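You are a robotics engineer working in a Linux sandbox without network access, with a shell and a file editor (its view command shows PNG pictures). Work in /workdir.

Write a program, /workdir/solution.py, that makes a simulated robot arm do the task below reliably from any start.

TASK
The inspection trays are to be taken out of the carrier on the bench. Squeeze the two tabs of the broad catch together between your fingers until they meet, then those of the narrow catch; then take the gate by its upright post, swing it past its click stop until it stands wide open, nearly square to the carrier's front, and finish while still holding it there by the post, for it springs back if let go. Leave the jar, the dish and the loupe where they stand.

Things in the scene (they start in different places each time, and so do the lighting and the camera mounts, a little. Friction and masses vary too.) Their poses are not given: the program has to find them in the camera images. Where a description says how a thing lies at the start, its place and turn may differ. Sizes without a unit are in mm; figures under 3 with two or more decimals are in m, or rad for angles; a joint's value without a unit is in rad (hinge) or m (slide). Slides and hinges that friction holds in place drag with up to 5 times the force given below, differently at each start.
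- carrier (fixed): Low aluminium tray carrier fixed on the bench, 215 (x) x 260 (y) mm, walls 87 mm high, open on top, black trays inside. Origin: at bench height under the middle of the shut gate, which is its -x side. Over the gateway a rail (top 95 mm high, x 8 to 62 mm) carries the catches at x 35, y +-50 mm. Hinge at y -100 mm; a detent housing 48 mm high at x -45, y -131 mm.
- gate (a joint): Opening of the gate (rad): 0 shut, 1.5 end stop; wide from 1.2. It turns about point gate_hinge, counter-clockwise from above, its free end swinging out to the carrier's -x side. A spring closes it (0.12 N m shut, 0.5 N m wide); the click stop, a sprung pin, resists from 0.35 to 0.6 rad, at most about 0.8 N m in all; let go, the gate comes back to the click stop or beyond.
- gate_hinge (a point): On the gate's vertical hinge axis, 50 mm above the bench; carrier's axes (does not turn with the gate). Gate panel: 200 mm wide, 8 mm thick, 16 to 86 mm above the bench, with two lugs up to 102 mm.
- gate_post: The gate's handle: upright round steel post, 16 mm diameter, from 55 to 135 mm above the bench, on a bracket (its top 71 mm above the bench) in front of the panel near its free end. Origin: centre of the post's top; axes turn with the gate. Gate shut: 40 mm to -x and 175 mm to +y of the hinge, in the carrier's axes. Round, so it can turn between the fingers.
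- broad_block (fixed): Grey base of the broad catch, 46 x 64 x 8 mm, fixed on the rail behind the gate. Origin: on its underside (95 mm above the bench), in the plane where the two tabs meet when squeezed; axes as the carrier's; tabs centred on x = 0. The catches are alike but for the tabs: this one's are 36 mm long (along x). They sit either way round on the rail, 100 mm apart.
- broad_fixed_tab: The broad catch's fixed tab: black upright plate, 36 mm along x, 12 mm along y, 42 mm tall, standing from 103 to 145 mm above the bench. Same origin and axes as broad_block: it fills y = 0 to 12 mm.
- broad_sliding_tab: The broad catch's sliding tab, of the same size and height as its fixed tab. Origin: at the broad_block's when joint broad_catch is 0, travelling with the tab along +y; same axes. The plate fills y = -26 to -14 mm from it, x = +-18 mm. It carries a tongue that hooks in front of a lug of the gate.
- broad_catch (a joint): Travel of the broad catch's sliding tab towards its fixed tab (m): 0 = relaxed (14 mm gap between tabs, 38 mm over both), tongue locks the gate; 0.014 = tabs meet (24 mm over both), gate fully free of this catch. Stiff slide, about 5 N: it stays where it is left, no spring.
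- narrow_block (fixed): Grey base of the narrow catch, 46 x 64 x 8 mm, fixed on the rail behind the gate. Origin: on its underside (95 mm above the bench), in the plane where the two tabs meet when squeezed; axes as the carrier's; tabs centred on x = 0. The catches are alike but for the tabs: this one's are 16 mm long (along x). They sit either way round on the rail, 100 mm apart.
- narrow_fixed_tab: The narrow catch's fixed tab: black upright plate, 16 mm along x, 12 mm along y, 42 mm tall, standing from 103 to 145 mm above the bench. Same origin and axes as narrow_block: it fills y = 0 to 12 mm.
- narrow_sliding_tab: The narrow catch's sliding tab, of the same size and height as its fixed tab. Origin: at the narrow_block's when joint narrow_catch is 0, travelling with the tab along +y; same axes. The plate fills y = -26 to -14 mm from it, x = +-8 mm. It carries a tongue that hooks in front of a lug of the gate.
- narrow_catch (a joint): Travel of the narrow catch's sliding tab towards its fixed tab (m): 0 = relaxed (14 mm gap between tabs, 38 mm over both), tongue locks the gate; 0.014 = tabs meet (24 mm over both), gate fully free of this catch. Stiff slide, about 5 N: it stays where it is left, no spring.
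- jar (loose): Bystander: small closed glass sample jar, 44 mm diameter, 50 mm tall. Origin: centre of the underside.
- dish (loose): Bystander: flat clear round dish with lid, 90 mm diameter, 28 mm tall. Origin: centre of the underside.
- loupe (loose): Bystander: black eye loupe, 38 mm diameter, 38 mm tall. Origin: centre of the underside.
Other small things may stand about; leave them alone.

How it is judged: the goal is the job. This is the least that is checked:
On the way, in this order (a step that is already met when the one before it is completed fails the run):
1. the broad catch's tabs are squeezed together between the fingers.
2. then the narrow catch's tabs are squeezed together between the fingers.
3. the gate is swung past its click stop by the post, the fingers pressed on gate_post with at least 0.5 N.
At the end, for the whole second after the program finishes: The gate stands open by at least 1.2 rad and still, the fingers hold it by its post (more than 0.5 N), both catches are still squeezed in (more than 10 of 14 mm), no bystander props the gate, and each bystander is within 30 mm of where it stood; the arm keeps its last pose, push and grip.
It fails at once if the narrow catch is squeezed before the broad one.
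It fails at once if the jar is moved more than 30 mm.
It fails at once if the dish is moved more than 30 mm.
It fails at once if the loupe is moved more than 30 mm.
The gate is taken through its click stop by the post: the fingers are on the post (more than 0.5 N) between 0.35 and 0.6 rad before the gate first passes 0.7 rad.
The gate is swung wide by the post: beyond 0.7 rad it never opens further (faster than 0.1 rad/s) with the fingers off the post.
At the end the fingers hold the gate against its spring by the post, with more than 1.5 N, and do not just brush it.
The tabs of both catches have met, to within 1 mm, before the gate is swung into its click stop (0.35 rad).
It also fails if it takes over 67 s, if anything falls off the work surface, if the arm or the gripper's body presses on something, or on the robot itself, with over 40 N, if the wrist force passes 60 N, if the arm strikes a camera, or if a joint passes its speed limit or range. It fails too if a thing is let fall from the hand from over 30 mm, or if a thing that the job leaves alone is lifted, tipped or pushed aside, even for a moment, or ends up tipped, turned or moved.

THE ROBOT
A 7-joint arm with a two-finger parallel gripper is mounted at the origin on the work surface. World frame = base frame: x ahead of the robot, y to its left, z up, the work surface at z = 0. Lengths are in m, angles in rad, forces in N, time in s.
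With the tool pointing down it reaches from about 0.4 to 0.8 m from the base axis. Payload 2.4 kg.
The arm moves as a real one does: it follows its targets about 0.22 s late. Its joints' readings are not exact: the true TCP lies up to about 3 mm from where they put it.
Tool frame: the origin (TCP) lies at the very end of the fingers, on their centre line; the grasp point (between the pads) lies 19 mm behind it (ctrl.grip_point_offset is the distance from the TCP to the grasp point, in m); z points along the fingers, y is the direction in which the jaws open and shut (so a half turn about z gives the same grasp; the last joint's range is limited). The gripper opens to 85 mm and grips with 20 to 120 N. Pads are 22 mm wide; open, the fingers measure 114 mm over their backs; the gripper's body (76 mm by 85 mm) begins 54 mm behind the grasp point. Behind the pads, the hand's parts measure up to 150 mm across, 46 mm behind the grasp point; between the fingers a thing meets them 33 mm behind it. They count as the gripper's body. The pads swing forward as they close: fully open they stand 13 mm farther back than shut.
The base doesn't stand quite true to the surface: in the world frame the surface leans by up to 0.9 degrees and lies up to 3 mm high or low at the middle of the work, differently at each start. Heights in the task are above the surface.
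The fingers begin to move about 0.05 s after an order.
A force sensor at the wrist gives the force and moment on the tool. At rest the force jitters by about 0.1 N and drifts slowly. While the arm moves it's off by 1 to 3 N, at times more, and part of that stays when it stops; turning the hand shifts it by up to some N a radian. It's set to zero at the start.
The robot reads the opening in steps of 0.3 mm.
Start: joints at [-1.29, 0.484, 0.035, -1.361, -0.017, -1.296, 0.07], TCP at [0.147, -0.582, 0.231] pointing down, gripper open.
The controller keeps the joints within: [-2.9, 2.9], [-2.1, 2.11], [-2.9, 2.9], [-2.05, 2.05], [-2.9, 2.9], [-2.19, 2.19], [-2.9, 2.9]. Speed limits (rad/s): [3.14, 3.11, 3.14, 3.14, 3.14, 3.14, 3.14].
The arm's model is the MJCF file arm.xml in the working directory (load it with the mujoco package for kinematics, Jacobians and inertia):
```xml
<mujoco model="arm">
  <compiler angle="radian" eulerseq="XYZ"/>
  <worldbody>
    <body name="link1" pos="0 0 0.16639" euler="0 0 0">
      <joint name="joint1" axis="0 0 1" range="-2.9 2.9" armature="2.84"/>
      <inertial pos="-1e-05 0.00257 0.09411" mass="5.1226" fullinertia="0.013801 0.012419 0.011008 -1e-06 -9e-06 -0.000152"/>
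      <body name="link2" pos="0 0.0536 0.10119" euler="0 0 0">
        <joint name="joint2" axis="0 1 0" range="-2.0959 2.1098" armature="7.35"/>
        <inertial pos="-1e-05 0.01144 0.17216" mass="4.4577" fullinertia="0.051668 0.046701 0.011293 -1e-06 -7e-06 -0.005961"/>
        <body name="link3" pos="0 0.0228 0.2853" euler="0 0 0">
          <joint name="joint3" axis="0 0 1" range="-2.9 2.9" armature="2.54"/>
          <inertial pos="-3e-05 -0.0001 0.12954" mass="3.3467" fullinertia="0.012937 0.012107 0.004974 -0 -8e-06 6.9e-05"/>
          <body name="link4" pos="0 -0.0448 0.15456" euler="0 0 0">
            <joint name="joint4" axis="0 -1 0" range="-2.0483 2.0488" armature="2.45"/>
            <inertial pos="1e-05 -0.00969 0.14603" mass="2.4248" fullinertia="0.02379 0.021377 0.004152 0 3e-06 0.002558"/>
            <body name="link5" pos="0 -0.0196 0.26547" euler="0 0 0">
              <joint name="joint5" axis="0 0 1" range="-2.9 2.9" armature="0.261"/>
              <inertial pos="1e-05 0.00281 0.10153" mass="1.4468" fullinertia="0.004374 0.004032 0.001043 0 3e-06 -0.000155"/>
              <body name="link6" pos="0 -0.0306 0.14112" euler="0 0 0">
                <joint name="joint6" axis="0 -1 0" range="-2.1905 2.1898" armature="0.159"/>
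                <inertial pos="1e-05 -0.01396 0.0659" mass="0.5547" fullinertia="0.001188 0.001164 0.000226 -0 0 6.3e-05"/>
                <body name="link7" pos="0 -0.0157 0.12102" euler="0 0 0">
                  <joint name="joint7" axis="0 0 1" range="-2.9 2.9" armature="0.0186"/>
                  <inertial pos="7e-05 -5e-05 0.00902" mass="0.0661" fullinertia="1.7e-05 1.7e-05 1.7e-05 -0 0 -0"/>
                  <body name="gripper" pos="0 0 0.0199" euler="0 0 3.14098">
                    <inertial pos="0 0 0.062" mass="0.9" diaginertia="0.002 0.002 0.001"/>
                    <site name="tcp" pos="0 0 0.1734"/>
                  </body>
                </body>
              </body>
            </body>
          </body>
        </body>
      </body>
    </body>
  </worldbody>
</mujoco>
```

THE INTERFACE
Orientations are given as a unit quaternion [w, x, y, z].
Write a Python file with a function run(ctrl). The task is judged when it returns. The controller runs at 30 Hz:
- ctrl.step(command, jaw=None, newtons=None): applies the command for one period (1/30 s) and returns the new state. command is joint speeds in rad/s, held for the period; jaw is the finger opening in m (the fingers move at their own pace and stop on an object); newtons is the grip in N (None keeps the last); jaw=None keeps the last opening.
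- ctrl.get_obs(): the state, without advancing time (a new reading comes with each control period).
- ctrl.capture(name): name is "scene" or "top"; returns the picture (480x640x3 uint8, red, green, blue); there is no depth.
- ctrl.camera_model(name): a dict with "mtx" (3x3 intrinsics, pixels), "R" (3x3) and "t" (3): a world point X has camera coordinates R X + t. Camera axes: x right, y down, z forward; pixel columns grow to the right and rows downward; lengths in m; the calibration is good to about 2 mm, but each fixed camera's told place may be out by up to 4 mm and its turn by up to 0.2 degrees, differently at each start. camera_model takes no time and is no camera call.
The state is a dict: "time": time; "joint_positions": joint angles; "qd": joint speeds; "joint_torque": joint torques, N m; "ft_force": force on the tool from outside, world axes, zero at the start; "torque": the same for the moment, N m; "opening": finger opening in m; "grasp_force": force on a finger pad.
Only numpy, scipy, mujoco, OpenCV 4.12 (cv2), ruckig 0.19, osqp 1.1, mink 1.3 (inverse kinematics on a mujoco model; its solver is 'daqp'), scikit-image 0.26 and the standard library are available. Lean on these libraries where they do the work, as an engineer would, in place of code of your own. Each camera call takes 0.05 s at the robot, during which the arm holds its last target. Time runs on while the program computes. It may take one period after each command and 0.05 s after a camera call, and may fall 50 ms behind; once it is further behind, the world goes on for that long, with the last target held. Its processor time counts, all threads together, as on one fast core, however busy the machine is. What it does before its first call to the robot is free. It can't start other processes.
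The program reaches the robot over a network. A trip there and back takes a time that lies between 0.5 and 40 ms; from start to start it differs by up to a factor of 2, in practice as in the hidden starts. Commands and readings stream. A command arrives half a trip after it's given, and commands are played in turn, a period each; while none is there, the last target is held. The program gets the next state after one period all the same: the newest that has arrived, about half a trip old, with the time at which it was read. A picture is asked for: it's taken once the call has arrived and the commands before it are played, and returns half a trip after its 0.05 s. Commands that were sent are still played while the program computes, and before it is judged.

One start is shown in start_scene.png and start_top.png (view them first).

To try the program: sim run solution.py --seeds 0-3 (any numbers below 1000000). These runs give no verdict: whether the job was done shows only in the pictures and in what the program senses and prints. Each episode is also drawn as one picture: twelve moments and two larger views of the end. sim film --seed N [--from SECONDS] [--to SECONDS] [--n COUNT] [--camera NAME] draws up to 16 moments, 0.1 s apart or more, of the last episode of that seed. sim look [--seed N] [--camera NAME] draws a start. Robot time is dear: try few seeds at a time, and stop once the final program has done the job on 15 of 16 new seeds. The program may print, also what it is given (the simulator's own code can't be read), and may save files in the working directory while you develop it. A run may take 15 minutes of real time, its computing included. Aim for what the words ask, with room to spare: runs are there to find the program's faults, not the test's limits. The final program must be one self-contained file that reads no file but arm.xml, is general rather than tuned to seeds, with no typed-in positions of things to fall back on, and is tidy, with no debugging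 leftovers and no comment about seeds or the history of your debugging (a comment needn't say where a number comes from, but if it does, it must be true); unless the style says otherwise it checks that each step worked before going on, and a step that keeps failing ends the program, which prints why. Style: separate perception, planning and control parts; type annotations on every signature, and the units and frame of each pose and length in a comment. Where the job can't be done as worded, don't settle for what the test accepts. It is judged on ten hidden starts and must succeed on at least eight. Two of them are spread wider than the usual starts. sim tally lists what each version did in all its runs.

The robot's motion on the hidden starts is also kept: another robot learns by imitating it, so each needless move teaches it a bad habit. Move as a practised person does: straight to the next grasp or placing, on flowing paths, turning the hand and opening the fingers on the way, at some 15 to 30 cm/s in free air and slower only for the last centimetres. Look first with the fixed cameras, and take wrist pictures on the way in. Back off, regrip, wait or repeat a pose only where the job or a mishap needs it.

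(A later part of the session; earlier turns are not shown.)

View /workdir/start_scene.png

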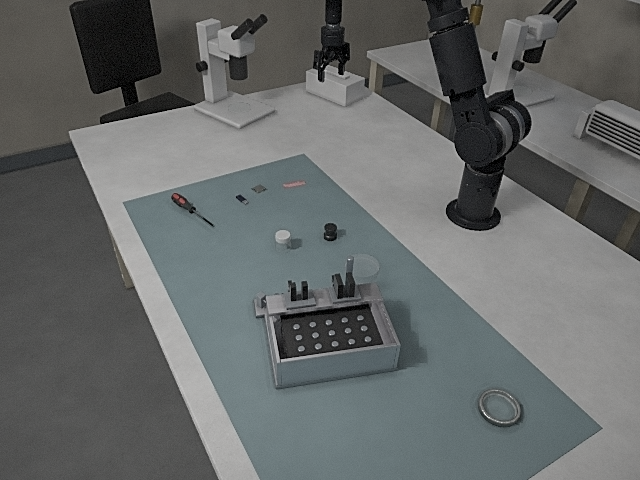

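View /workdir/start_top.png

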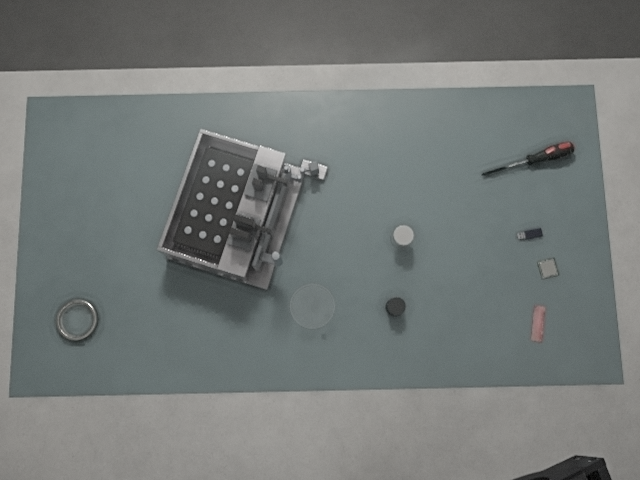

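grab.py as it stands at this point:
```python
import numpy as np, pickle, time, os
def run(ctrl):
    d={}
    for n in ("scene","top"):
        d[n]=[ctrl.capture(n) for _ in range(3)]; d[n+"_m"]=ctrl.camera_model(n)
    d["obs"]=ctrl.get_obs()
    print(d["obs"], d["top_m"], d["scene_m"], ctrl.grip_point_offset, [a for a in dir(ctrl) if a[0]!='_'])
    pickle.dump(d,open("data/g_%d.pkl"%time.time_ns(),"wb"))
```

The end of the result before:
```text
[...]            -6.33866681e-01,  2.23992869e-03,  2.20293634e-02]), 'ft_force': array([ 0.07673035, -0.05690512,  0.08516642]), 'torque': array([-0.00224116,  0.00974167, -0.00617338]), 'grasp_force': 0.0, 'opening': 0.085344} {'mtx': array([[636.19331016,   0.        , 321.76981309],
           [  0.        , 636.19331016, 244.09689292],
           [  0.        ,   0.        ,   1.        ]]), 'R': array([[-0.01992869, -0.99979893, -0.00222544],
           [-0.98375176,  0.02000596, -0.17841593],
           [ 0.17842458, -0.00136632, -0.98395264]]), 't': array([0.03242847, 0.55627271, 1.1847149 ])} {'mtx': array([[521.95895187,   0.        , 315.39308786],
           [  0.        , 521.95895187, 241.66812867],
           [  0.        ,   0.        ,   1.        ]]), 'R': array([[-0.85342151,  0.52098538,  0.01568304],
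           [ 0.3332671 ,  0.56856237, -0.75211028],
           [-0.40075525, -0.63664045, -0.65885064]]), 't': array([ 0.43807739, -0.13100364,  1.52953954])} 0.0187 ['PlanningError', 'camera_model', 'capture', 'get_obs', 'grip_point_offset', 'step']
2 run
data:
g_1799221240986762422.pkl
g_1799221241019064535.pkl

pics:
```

```bash
cd /workdir; cat > grab.py <<'E'
import numpy as np, pickle, time, os
def run(ctrl):
    d={}
    for n in ("scene","top"):
        d[n]=[ctrl.capture(n) for _ in range(3)]; d[n+"_m"]=ctrl.camera_model(n)
    d["obs"]=ctrl.get_obs()
    k=time.time_ns()
    pickle.dump(d,open("data/g_%d.pkl"%k,"wb")); print(k)
E
mv data/g_1799221240986762422.pkl data/a.pkl; mv data/g_1799221241019064535.pkl data/b.pkl
sim run grab.py --seeds 2-13 > log.txt; python - <<'E'
import re,os,pickle
t=open('log.txt').read()
for s,k in re.findall(r'seed (\d+):.*?printed:\s+(\d+)',t,re.S): os.rename(f'data/g_{k}.pkl',f'data/s{s}.pkl')
for n in 'ab':
    d=pickle.load(open(f'data/{n}.pkl','rb')); os.rename(f'data/{n}.pkl','data/s%d.pkl'%(0 if abs(d['top_m']['t'][0]-.01169)<1e-4 else 1))
import numpy as np,cv2
for c in('top','scene'):
    ims=[pickle.load(open(f'data/s{s}.pkl','rb'))[c][0][:,:,::-1] for s in range(12)]
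    cv2.imwrite(f'm_{c}.png',np.vstack([np.hstack(ims[i:i+3]) for i in range(0,12,3)]))
E
ls data pics; sim look --seed 20 --camera top
```

View /workdir/m_top.png

View /workdir/m_scene.png

```text
data:
s0.pkl
s1.pkl
s10.pkl
s11.pkl
s12.pkl
s13.pkl
s2.pkl
s3.pkl
s4.pkl
s5.pkl
s6.pkl
s7.pkl
s8.pkl
s9.pkl

pics:
picture: /workdir/pics/look_1.png
```

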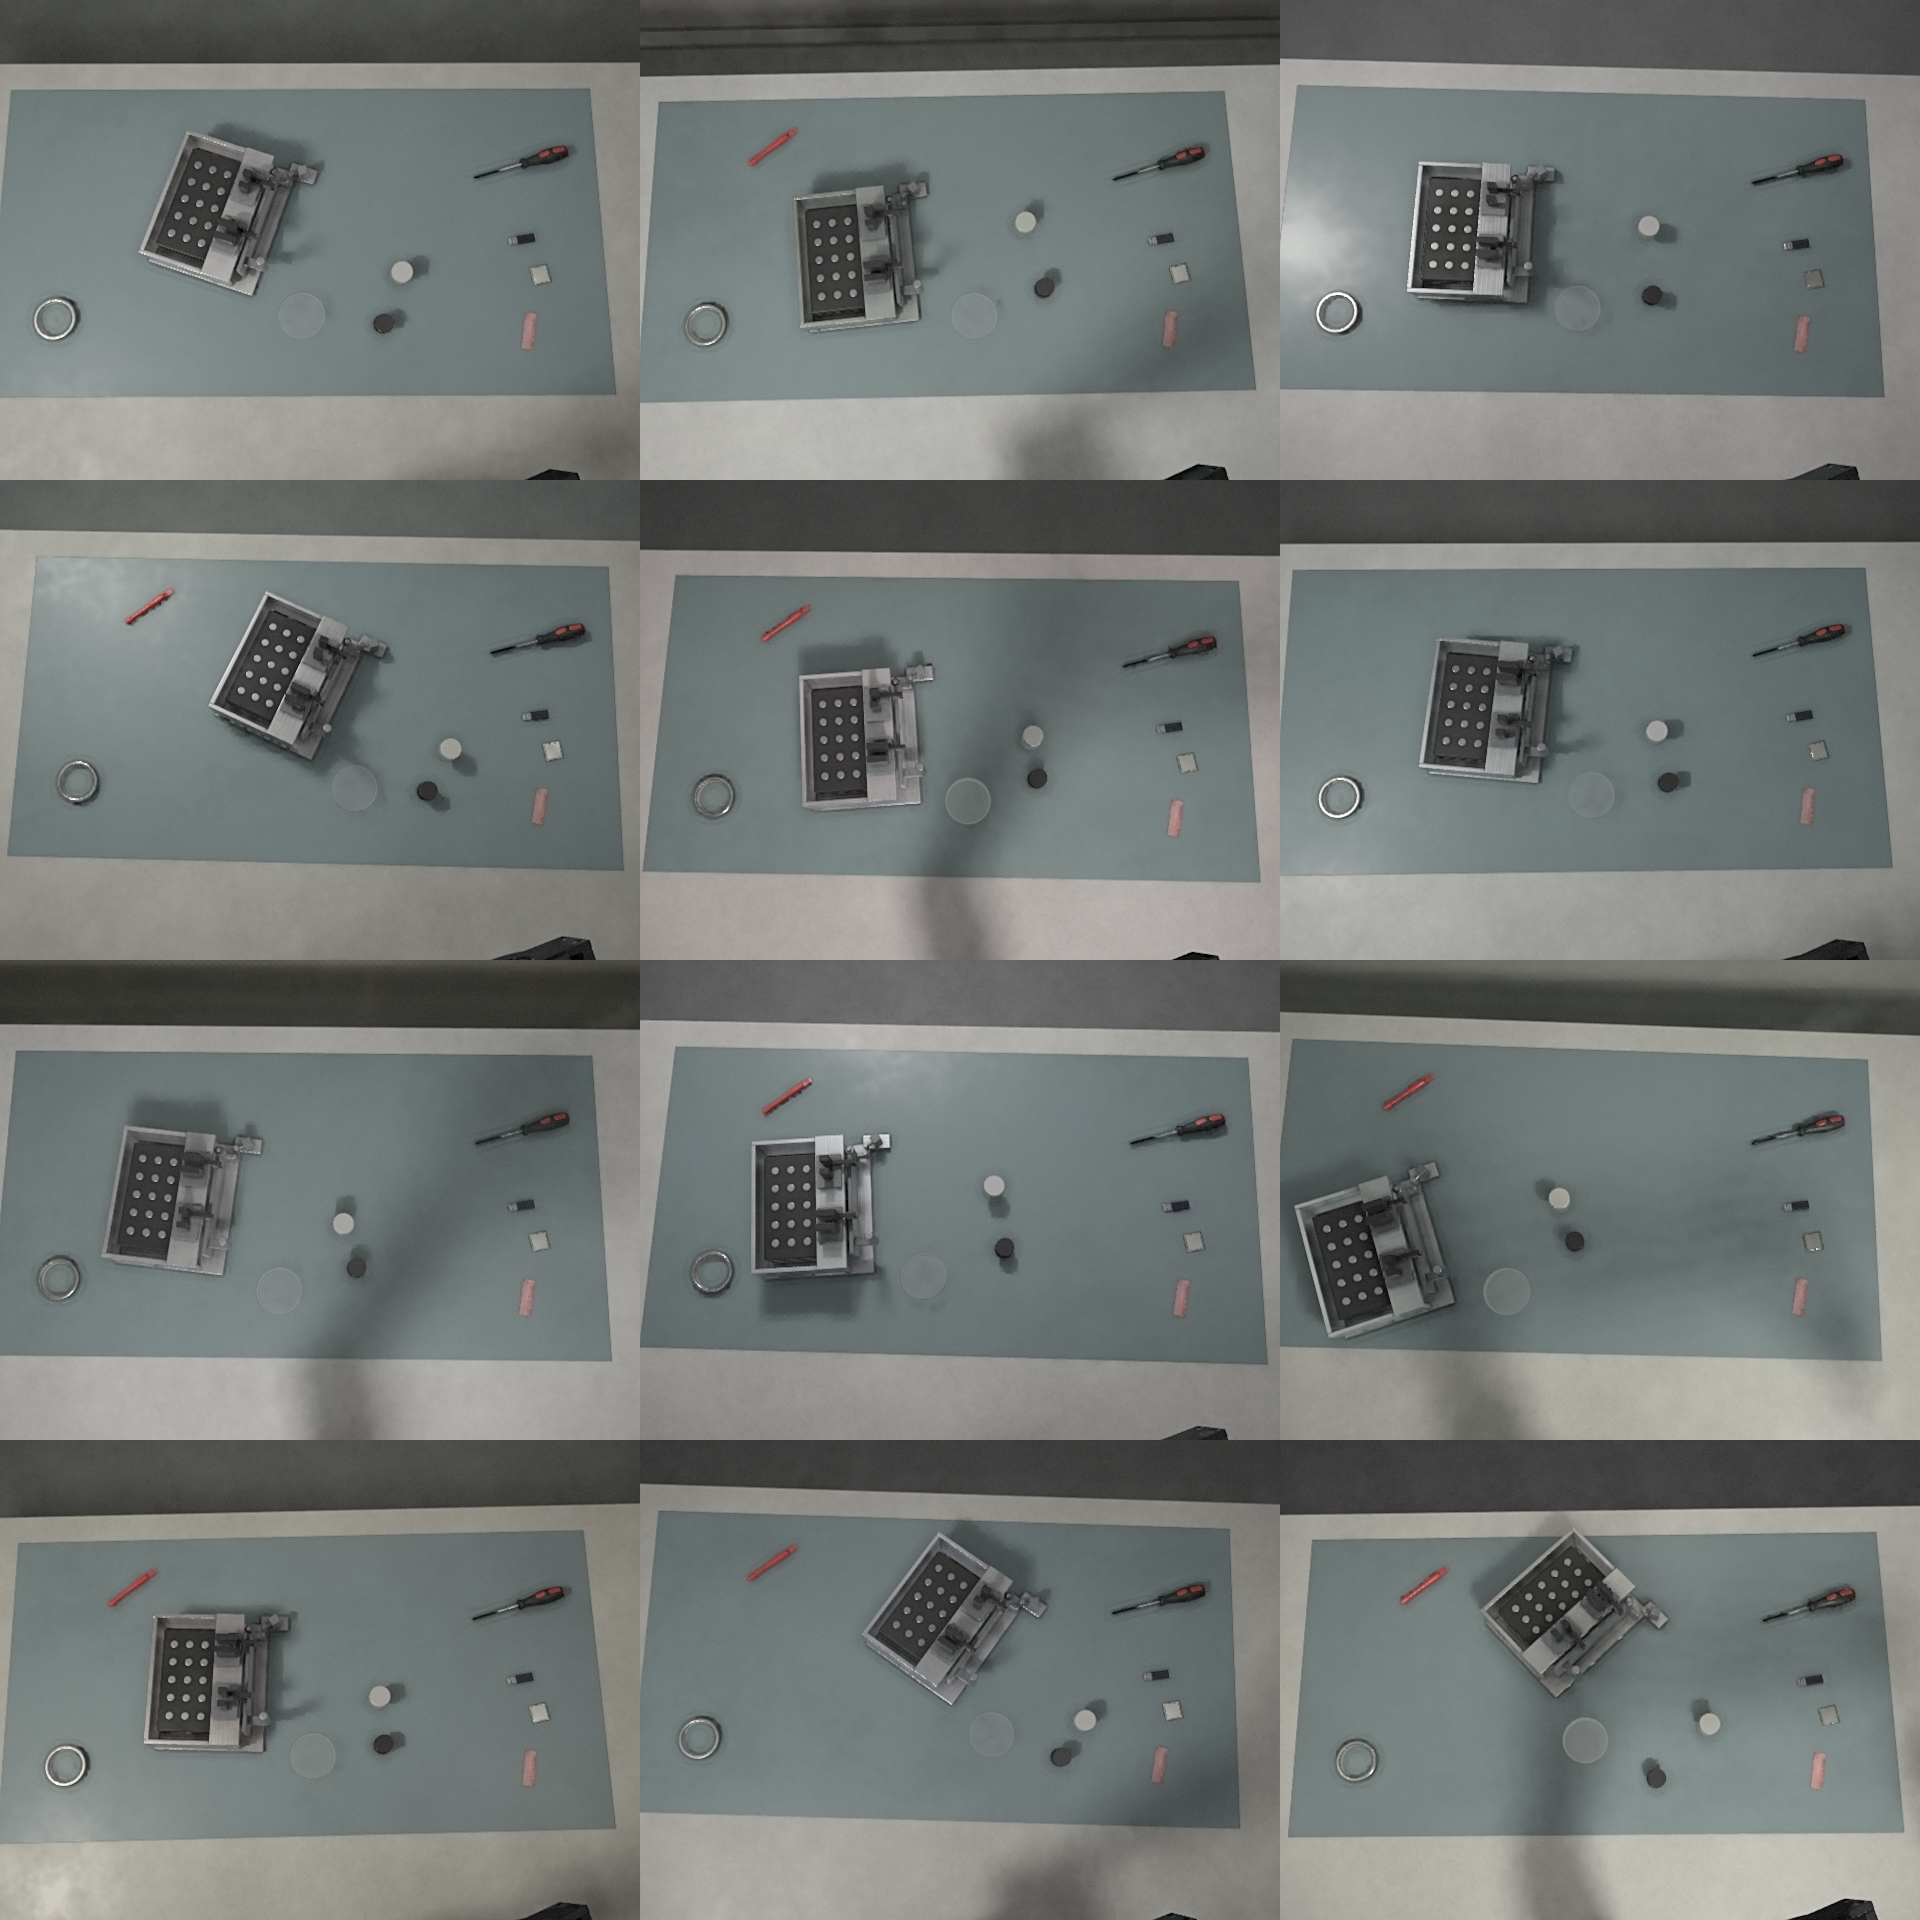

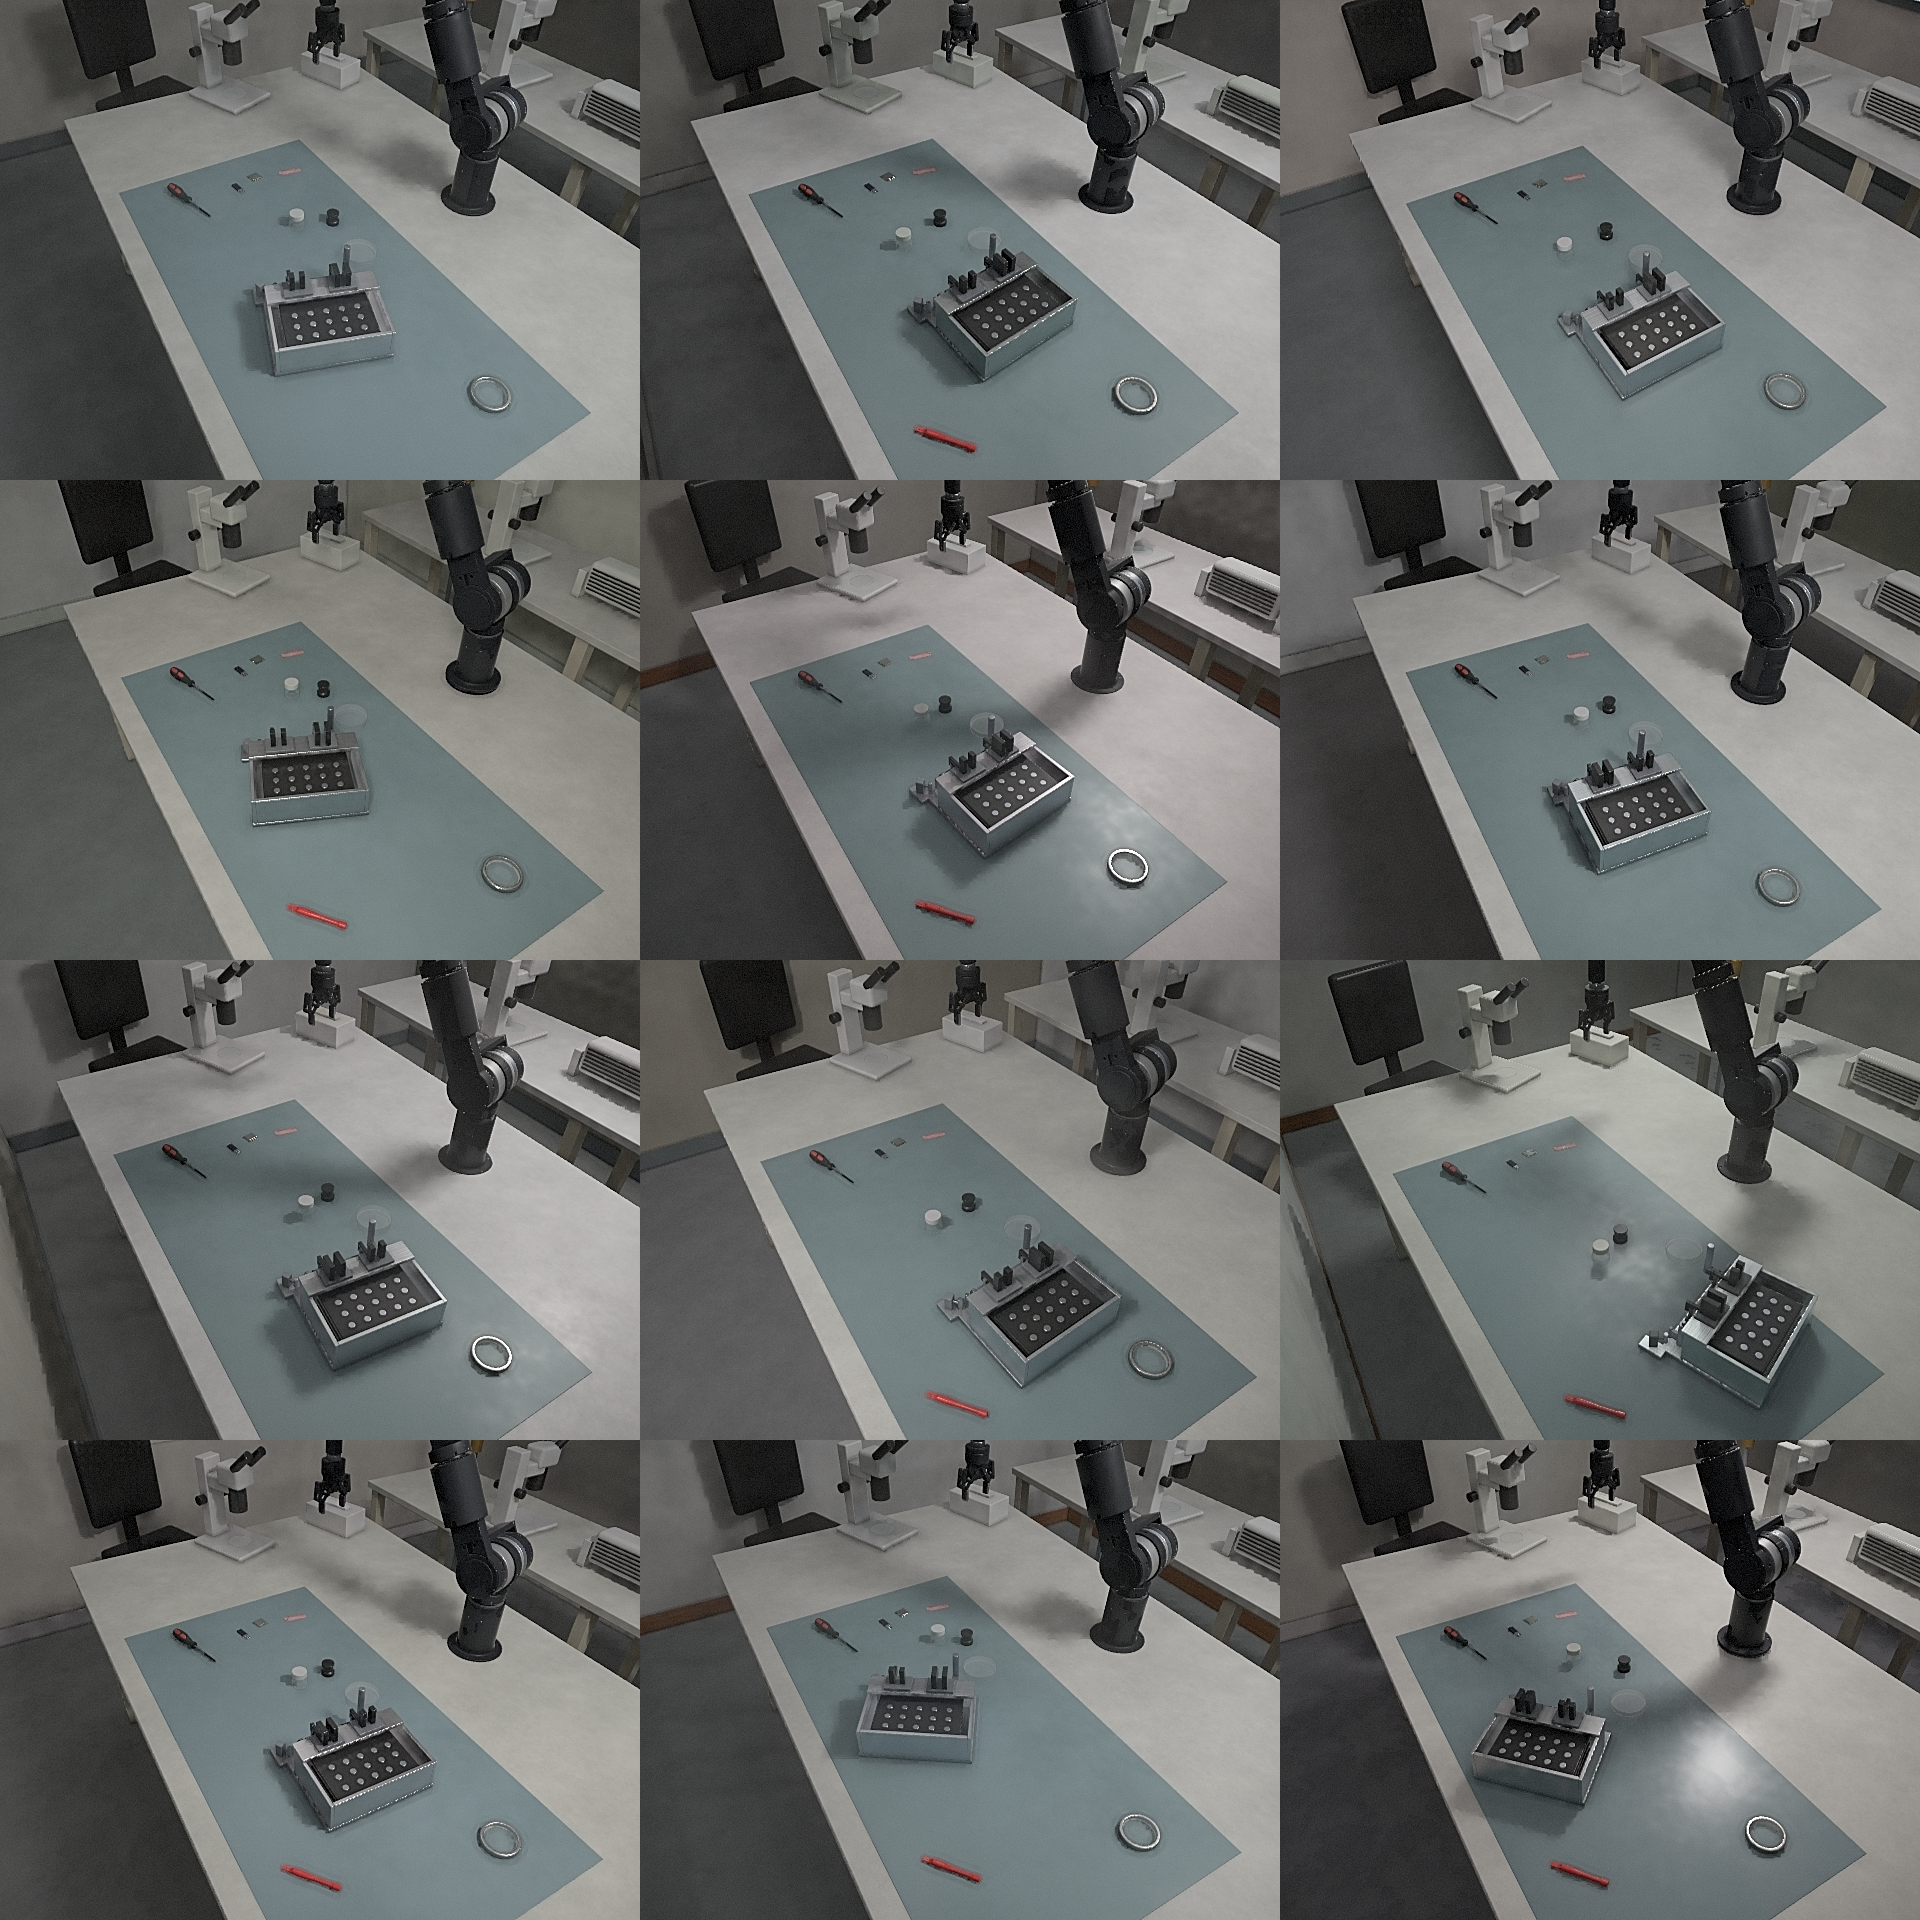

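```bash
cd /workdir; python - <<'E'
import numpy as np,cv2,pickle
def L(s,c):
    d=pickle.load(open(f'data/s{s}.pkl','rb')); return np.mean(d[c],0)[:,:,::-1]
def z(im,x,y,w=200):
    im=(255*(im/255)**.7).astype(np.uint8)
    return cv2.resize(im[y:y+w,x:x+w],None,fx=4.5,fy=4.5,interpolation=cv2.INTER_CUBIC)
cv2.imwrite('z.png',np.vstack([np.hstack([z(L(2,'top'),100,130),z(L(2,'scene'),260,220)]),np.hstack([z(L(9,'top'),115,150),z(L(9,'scene'),250,220)])]))
E
```

View /workdir/z.png

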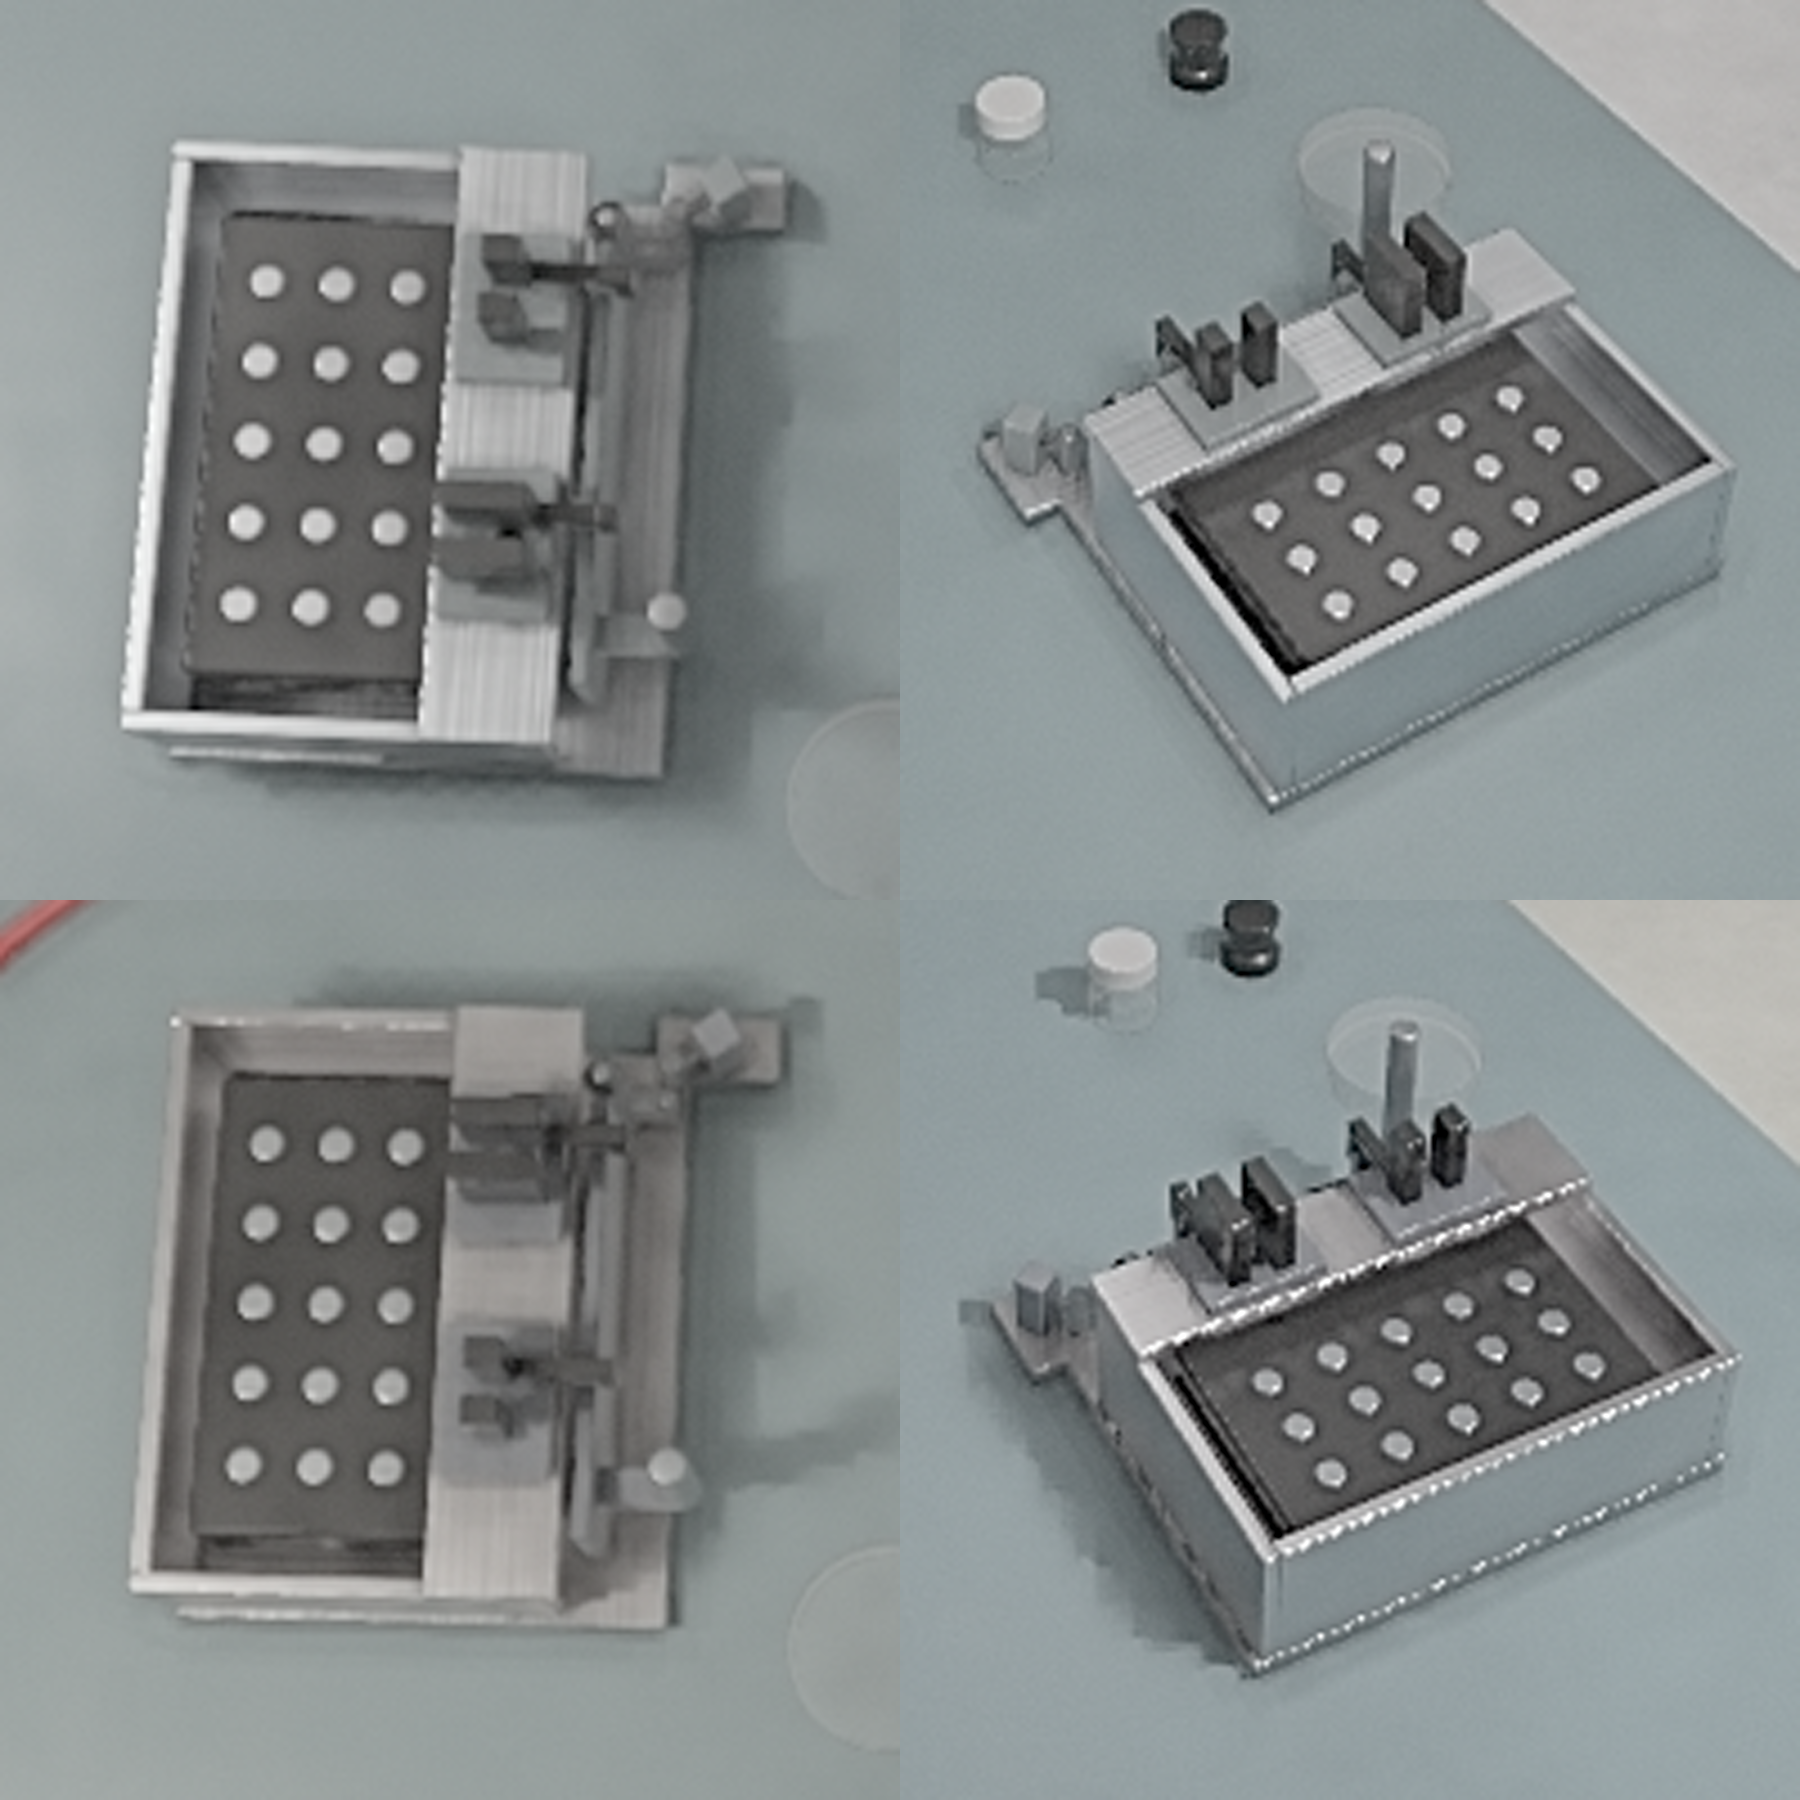

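```bash
cd /workdir; cat > p0.py <<'E'
import numpy as np,cv2,pickle
from scipy.optimize import least_squares
def load(s): return pickle.load(open(f'data/s{s}.pkl','rb'))
def proj(m,X):
    c=X@m['R'].T+m['t']; p=c@m['mtx'].T; return p[...,:2]/p[...,2:]
def back(m,uv,z):
    r=np.c_[uv,np.ones(len(uv))]@np.linalg.inv(m['mtx']).T@m['R']; o=-m['R'].T@m['t']
    return o+r*((z-o[2])/r[:,2:])
def blobs(im):
    g=cv2.GaussianBlur(im.astype(np.float32).mean(2),(0,0),.7)
    l=np.log(g+5)
    from skimage.feature import peak_local_max
    ring=np.zeros((15,15),np.uint8); cv2.circle(ring,(7,7),7,1,1)
    r=cv2.GaussianBlur(l,(0,0),1.3)-cv2.dilate(l,ring)
    pk=peak_local_max(r,min_distance=4,threshold_abs=.2)
    out=[]
    for y,x in pk:
        if not(7<=y<473 and 7<=x<633): continue
        p=g[y-6:y+7,x-6:x+7]; bg=np.median(g[y-7:y+8,x-7:x+8][ring>0]); top=np.median(g[y-1:y+2,x-1:x+2])
        yy,xx=np.mgrid[-6:7,-6:7]
        w=np.clip(((p-bg)/(top-bg)-.25)*2,0,1)*(xx**2+yy**2<=40)
        out.append((x+(w*xx).sum()/w.sum(),y+(w*yy).sum()/w.sum(),r[y,x],w.sum()))
    return np.array(out)
if __name__=='__main__':
  for s in range(14):
    d=load(s); P={}
    for c in('top','scene'):
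        b=blobs(d[c][0]); X=back(d[c+'_m'],b[:,:2],.05)
        D=np.linalg.norm(X[:,None]-X[None],axis=2); k=((D<.045)&(D>.025)).sum(1)>=2
        P[c]=b[k]; print(s,c,len(b),k.sum(),b[k,2].min().round(2),b[k,3].mean().round(1),end=' | ')
    best=min((np.median(np.linalg.norm(back(d['top_m'],P['top'][:,:2],z)[:,None]-back(d['scene_m'],P['scene'][:,:2],z)[None],axis=2).min(1)),z) for z in np.arange(.03,.075,.0005))
    X=back(d['top_m'],P['top'][:,:2],best[1]);D=np.linalg.norm(X[:,None]-X[None],axis=2)
    print(np.round(best,4),X.mean(0).round(3),D[(D>.02)&(D<.0335)].mean().round(4),D[(D>.0335)&(D<.04)].mean().round(4), )
  print(-d['top_m']['R'].T@d['top_m']['t'],-d['scene_m']['R'].T@d['scene_m']['t'])
E
python p0.py
```

```text
0 top 16 15 0.67 43.0 | 0 scene 15 15 0.52 25.1 | [0.0104 0.0745] [0.633 0.24  0.075] 0.03 0.0351
1 top 15 15 0.68 41.7 | 1 scene 15 15 0.59 25.3 | [0.0061 0.068 ] [0.532 0.265 0.068] 0.0299 0.0349
2 top 18 16 0.4 37.6 | 2 scene 17 15 0.66 22.7 | [0.005  0.0315] [0.588 0.302 0.032] 0.0304 0.0362
3 top 17 15 0.78 37.2 | 3 scene 10 10 0.4 23.1 | [0.0018 0.068 ] [0.648 0.138 0.068] 0.03 0.0351
4 top 16 15 0.72 40.3 | 4 scene 20 15 0.54 20.0 | [0.0016 0.0715] [0.526 0.263 0.072] 0.0299 0.0349
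5 top 16 15 0.64 40.3 | 5 scene 15 15 0.64 23.0 | [0.002  0.0725] [0.583 0.268 0.073] 0.0299 0.0349
6 top 15 15 0.73 43.5 | 6 scene 15 15 0.66 26.9 | [0.0029 0.069 ] [0.571 0.33  0.069] 0.03 0.0351
7 top 17 16 0.29 39.0 | 7 scene 15 15 0.57 32.0 | [0.0026 0.074 ] [0.537 0.353 0.074] 0.0291 0.0353
8 top 15 15 0.84 46.1 | 8 scene 19 15 0.67 29.3 | [0.0014 0.068 ] [0.436 0.462 0.068] 0.0299 0.035
9 top 17 15 0.77 40.4 | 9 scene 15 15 0.61 26.6 | [0.0045 0.03  ] [0.585 0.282 0.03 ] 0.0308 0.036
10 top 15 15 0.59 37.8 | 10 scene 10 10 0.28 19.1 | [0.0019 0.0655] [0.688 0.071 0.066] 0.03 0.035
11 top 16 15 0.74 37.6 | 11 scene 21 15 0.61 24.2 | [0.0029 0.0665] [0.731 0.129 0.066] 0.0298 0.0351
12 top 16 15 0.58 39.0 | 12 scene 17 15 0.56 25.7 | [0.0012 0.0715] [0.698 0.25  0.072] 0.0297 0.035
13 top 17 15 0.56 34.9 | 13 scene 15 15 0.8 30.5 | [0.0024 0.0745] [0.566 0.399 0.075] 0.0299 0.0349
[0.36513204 0.01376652 1.26924506] [1.05060314 0.83702072 0.93519727]
```

```bash
cd /workdir; cat > p1.py <<'E'
from p0 import *
from scipy.spatial.transform import Rotation as Rot
G=np.array([(i*.03,j*.035,0) for i in(-1,0,1) for j in range(-2,3)])
def fit(d):
    b=blobs(d['top'][0]); X=back(d['top_m'],b[:,:2],.07)[:,:2]; best=(0,)
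    for c in X:
        for e in X:
            v=e-c
            if abs(np.hypot(*v)-.03)<.003 and v[1]>0:
                a=np.arctan2(v[1],v[0]); P=Rot.from_euler('z',a).apply(G)[:,:2]+c
                s=np.exp(-(np.linalg.norm(P[:,None]-X,axis=2).min(1)/.005)**2).sum()
                if s>best[0]: best=(s,c,a)
    p=np.r_[best[1],.07,best[2],0,0]
    W=lambda p:Rot.from_euler('zyx',p[3:6]).apply(G)+p[:3]
    obs={}
    for c in('top','scene'):
        b=blobs(d[c][0])[:,:2]; D=np.linalg.norm(proj(d[c+'_m'],W(p))[:,None]-b,axis=2); k=D.min(1)<6
        obs[c]=(k,b[D.argmin(1)][k])
    def res(x):
        r=[x[4:6]/.01]
        for i,c in enumerate(obs):
            o=x[6+3*i:9+3*i]; r+=[(proj(d[c+'_m'],W(x)+o)[obs[c][0]]-obs[c][1]).ravel()/.3,o/.003]
        return np.concatenate(r)
    r=least_squares(res,np.r_[p,np.zeros(6)],x_scale=.01)
    return r.x,obs,np.std(r.fun)*.3
if __name__=='__main__':
  T=[];S=[]
  for s in range(14):
    d=load(s); x,obs,e=fit(d); print(s,x[:3].round(4),np.degrees(x[3:6]).round(2),(x[6:]*1e3).round(1),[o[0].sum() for o in obs.values()],e.round(2))
    R=Rot.from_euler('zyx',x[3:6])
    # post top: triangulation by rectified patches at z=135
    u=np.arange(-.2,.1,.0005);v=np.arange(-.15,.15,.0005)
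    U,V=np.meshgrid(u,v)
    for z,A in((.065,T),(.025,S)):
      P=R.apply(np.c_[U.ravel(),V.ravel(),np.full(U.size,z)])+x[:3]+x[6:9]
      uv=proj(d['top_m'],P).reshape(*U.shape,2).astype(np.float32)
      A.append(cv2.remap(np.mean(d['top'],0).astype(np.float32),uv[...,0],uv[...,1],cv2.INTER_CUBIC))
  f=lambda a:np.clip(a*1.5,0,255)[:,:,::-1]
  cv2.imwrite('z.png',np.vstack([np.hstack([f(np.mean(T,0)),f(np.mean(S,0)),f(T[8])]),np.hstack([f(T[11]),f(T[3]),f(T[13])])]))
E
python p1.py
```

View /workdir/z.png

```text
0 [0.6287 0.2388 0.0776] [71.1   0.23  0.21] [ 3.9  0.1  0.1 -3.9 -0.1 -0.1] [np.int64(15), np.int64(13)] 0.1
1 [0.5336 0.2623 0.0667] [9.514e+01 4.200e-01 9.000e-02] [-1.8  2.6  0.2  1.8 -2.6 -0.2] [np.int64(15), np.int64(15)] 0.08
2 [0.578  0.2978 0.0706] [88.79 -0.22  0.42] [ 3.2 -1.3  1.5 -3.2  1.3 -1.5] [np.int64(15), np.int64(15)] 0.09
3 [0.6478 0.1384 0.0686] [66.25 -0.51 -0.16] [ 0.2 -0.7  0.4 -0.2  0.7 -0.4] [np.int64(15), np.int64(10)] 0.07
4 [0.5258 0.2634 0.0712] [ 9.506e+01  7.100e-01 -2.000e-02] [ 0.5 -0.5 -1.  -0.5  0.5  1. ] [np.int64(15), np.int64(15)] 0.07
5 [0.5835 0.2664 0.0705] [84.23  0.32  0.38] [ 0.1  1.6 -0.  -0.1 -1.6  0. ] [np.int64(15), np.int64(15)] 0.08
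6 [0.5728 0.3295 0.0713] [83.89  0.52  0.14] [-2.  -0.2 -0.2  2.   0.2  0.2] [np.int64(15), np.int64(15)] 0.07
7 [0.5383 0.3572 0.0745] [94.98 -0.38  0.37] [ 0.7 -1.  -0.4 -0.7  1.   0.4] [np.int64(15), np.int64(15)] 0.09
8 [0.4367 0.4608 0.0683] [109.84   0.26  -0.21] [-0.4  0.3  0.9  0.4 -0.3 -0.9] [np.int64(15), np.int64(15)] 0.07
9 [0.5738 0.2752 0.0659] [ 8.714e+01  4.400e-01 -1.000e-02] [ 3.7 -0.7 -0.2 -3.7  0.7  0.2] [np.int64(15), np.int64(15)] 0.09
10 [0.687  0.0718 0.0672] [55.92  0.36  0.23] [ 0.3 -1.   0.  -0.3  1.  -0. ] [np.int64(15), np.int64(10)] 0.06
11 [0.7319 0.1287 0.0666] [43.14 -0.22 -0.26] [-1.2  0.7 -0.4  1.2 -0.7  0.4] [np.int64(15), np.int64(15)] 0.07
12 [0.6985 0.2494 0.0686] [51.02 -0.63 -0.33] [ 0.4  1.2 -0.1 -0.4 -1.2  0.1] [np.int64(15), np.int64(15)] 0.12
13 [0.5644 0.399  0.0724] [83.68  0.23  0.13] [ 1.9  0.5 -0.1 -1.9 -0.5  0.1] [np.int64(15), np.int64(15)] 0.06
[ WARN:0@1.700] global loadsave.cpp:1063 imwrite_ Unsupported depth image for selected encoder is fallbacked to CV_8U.
```

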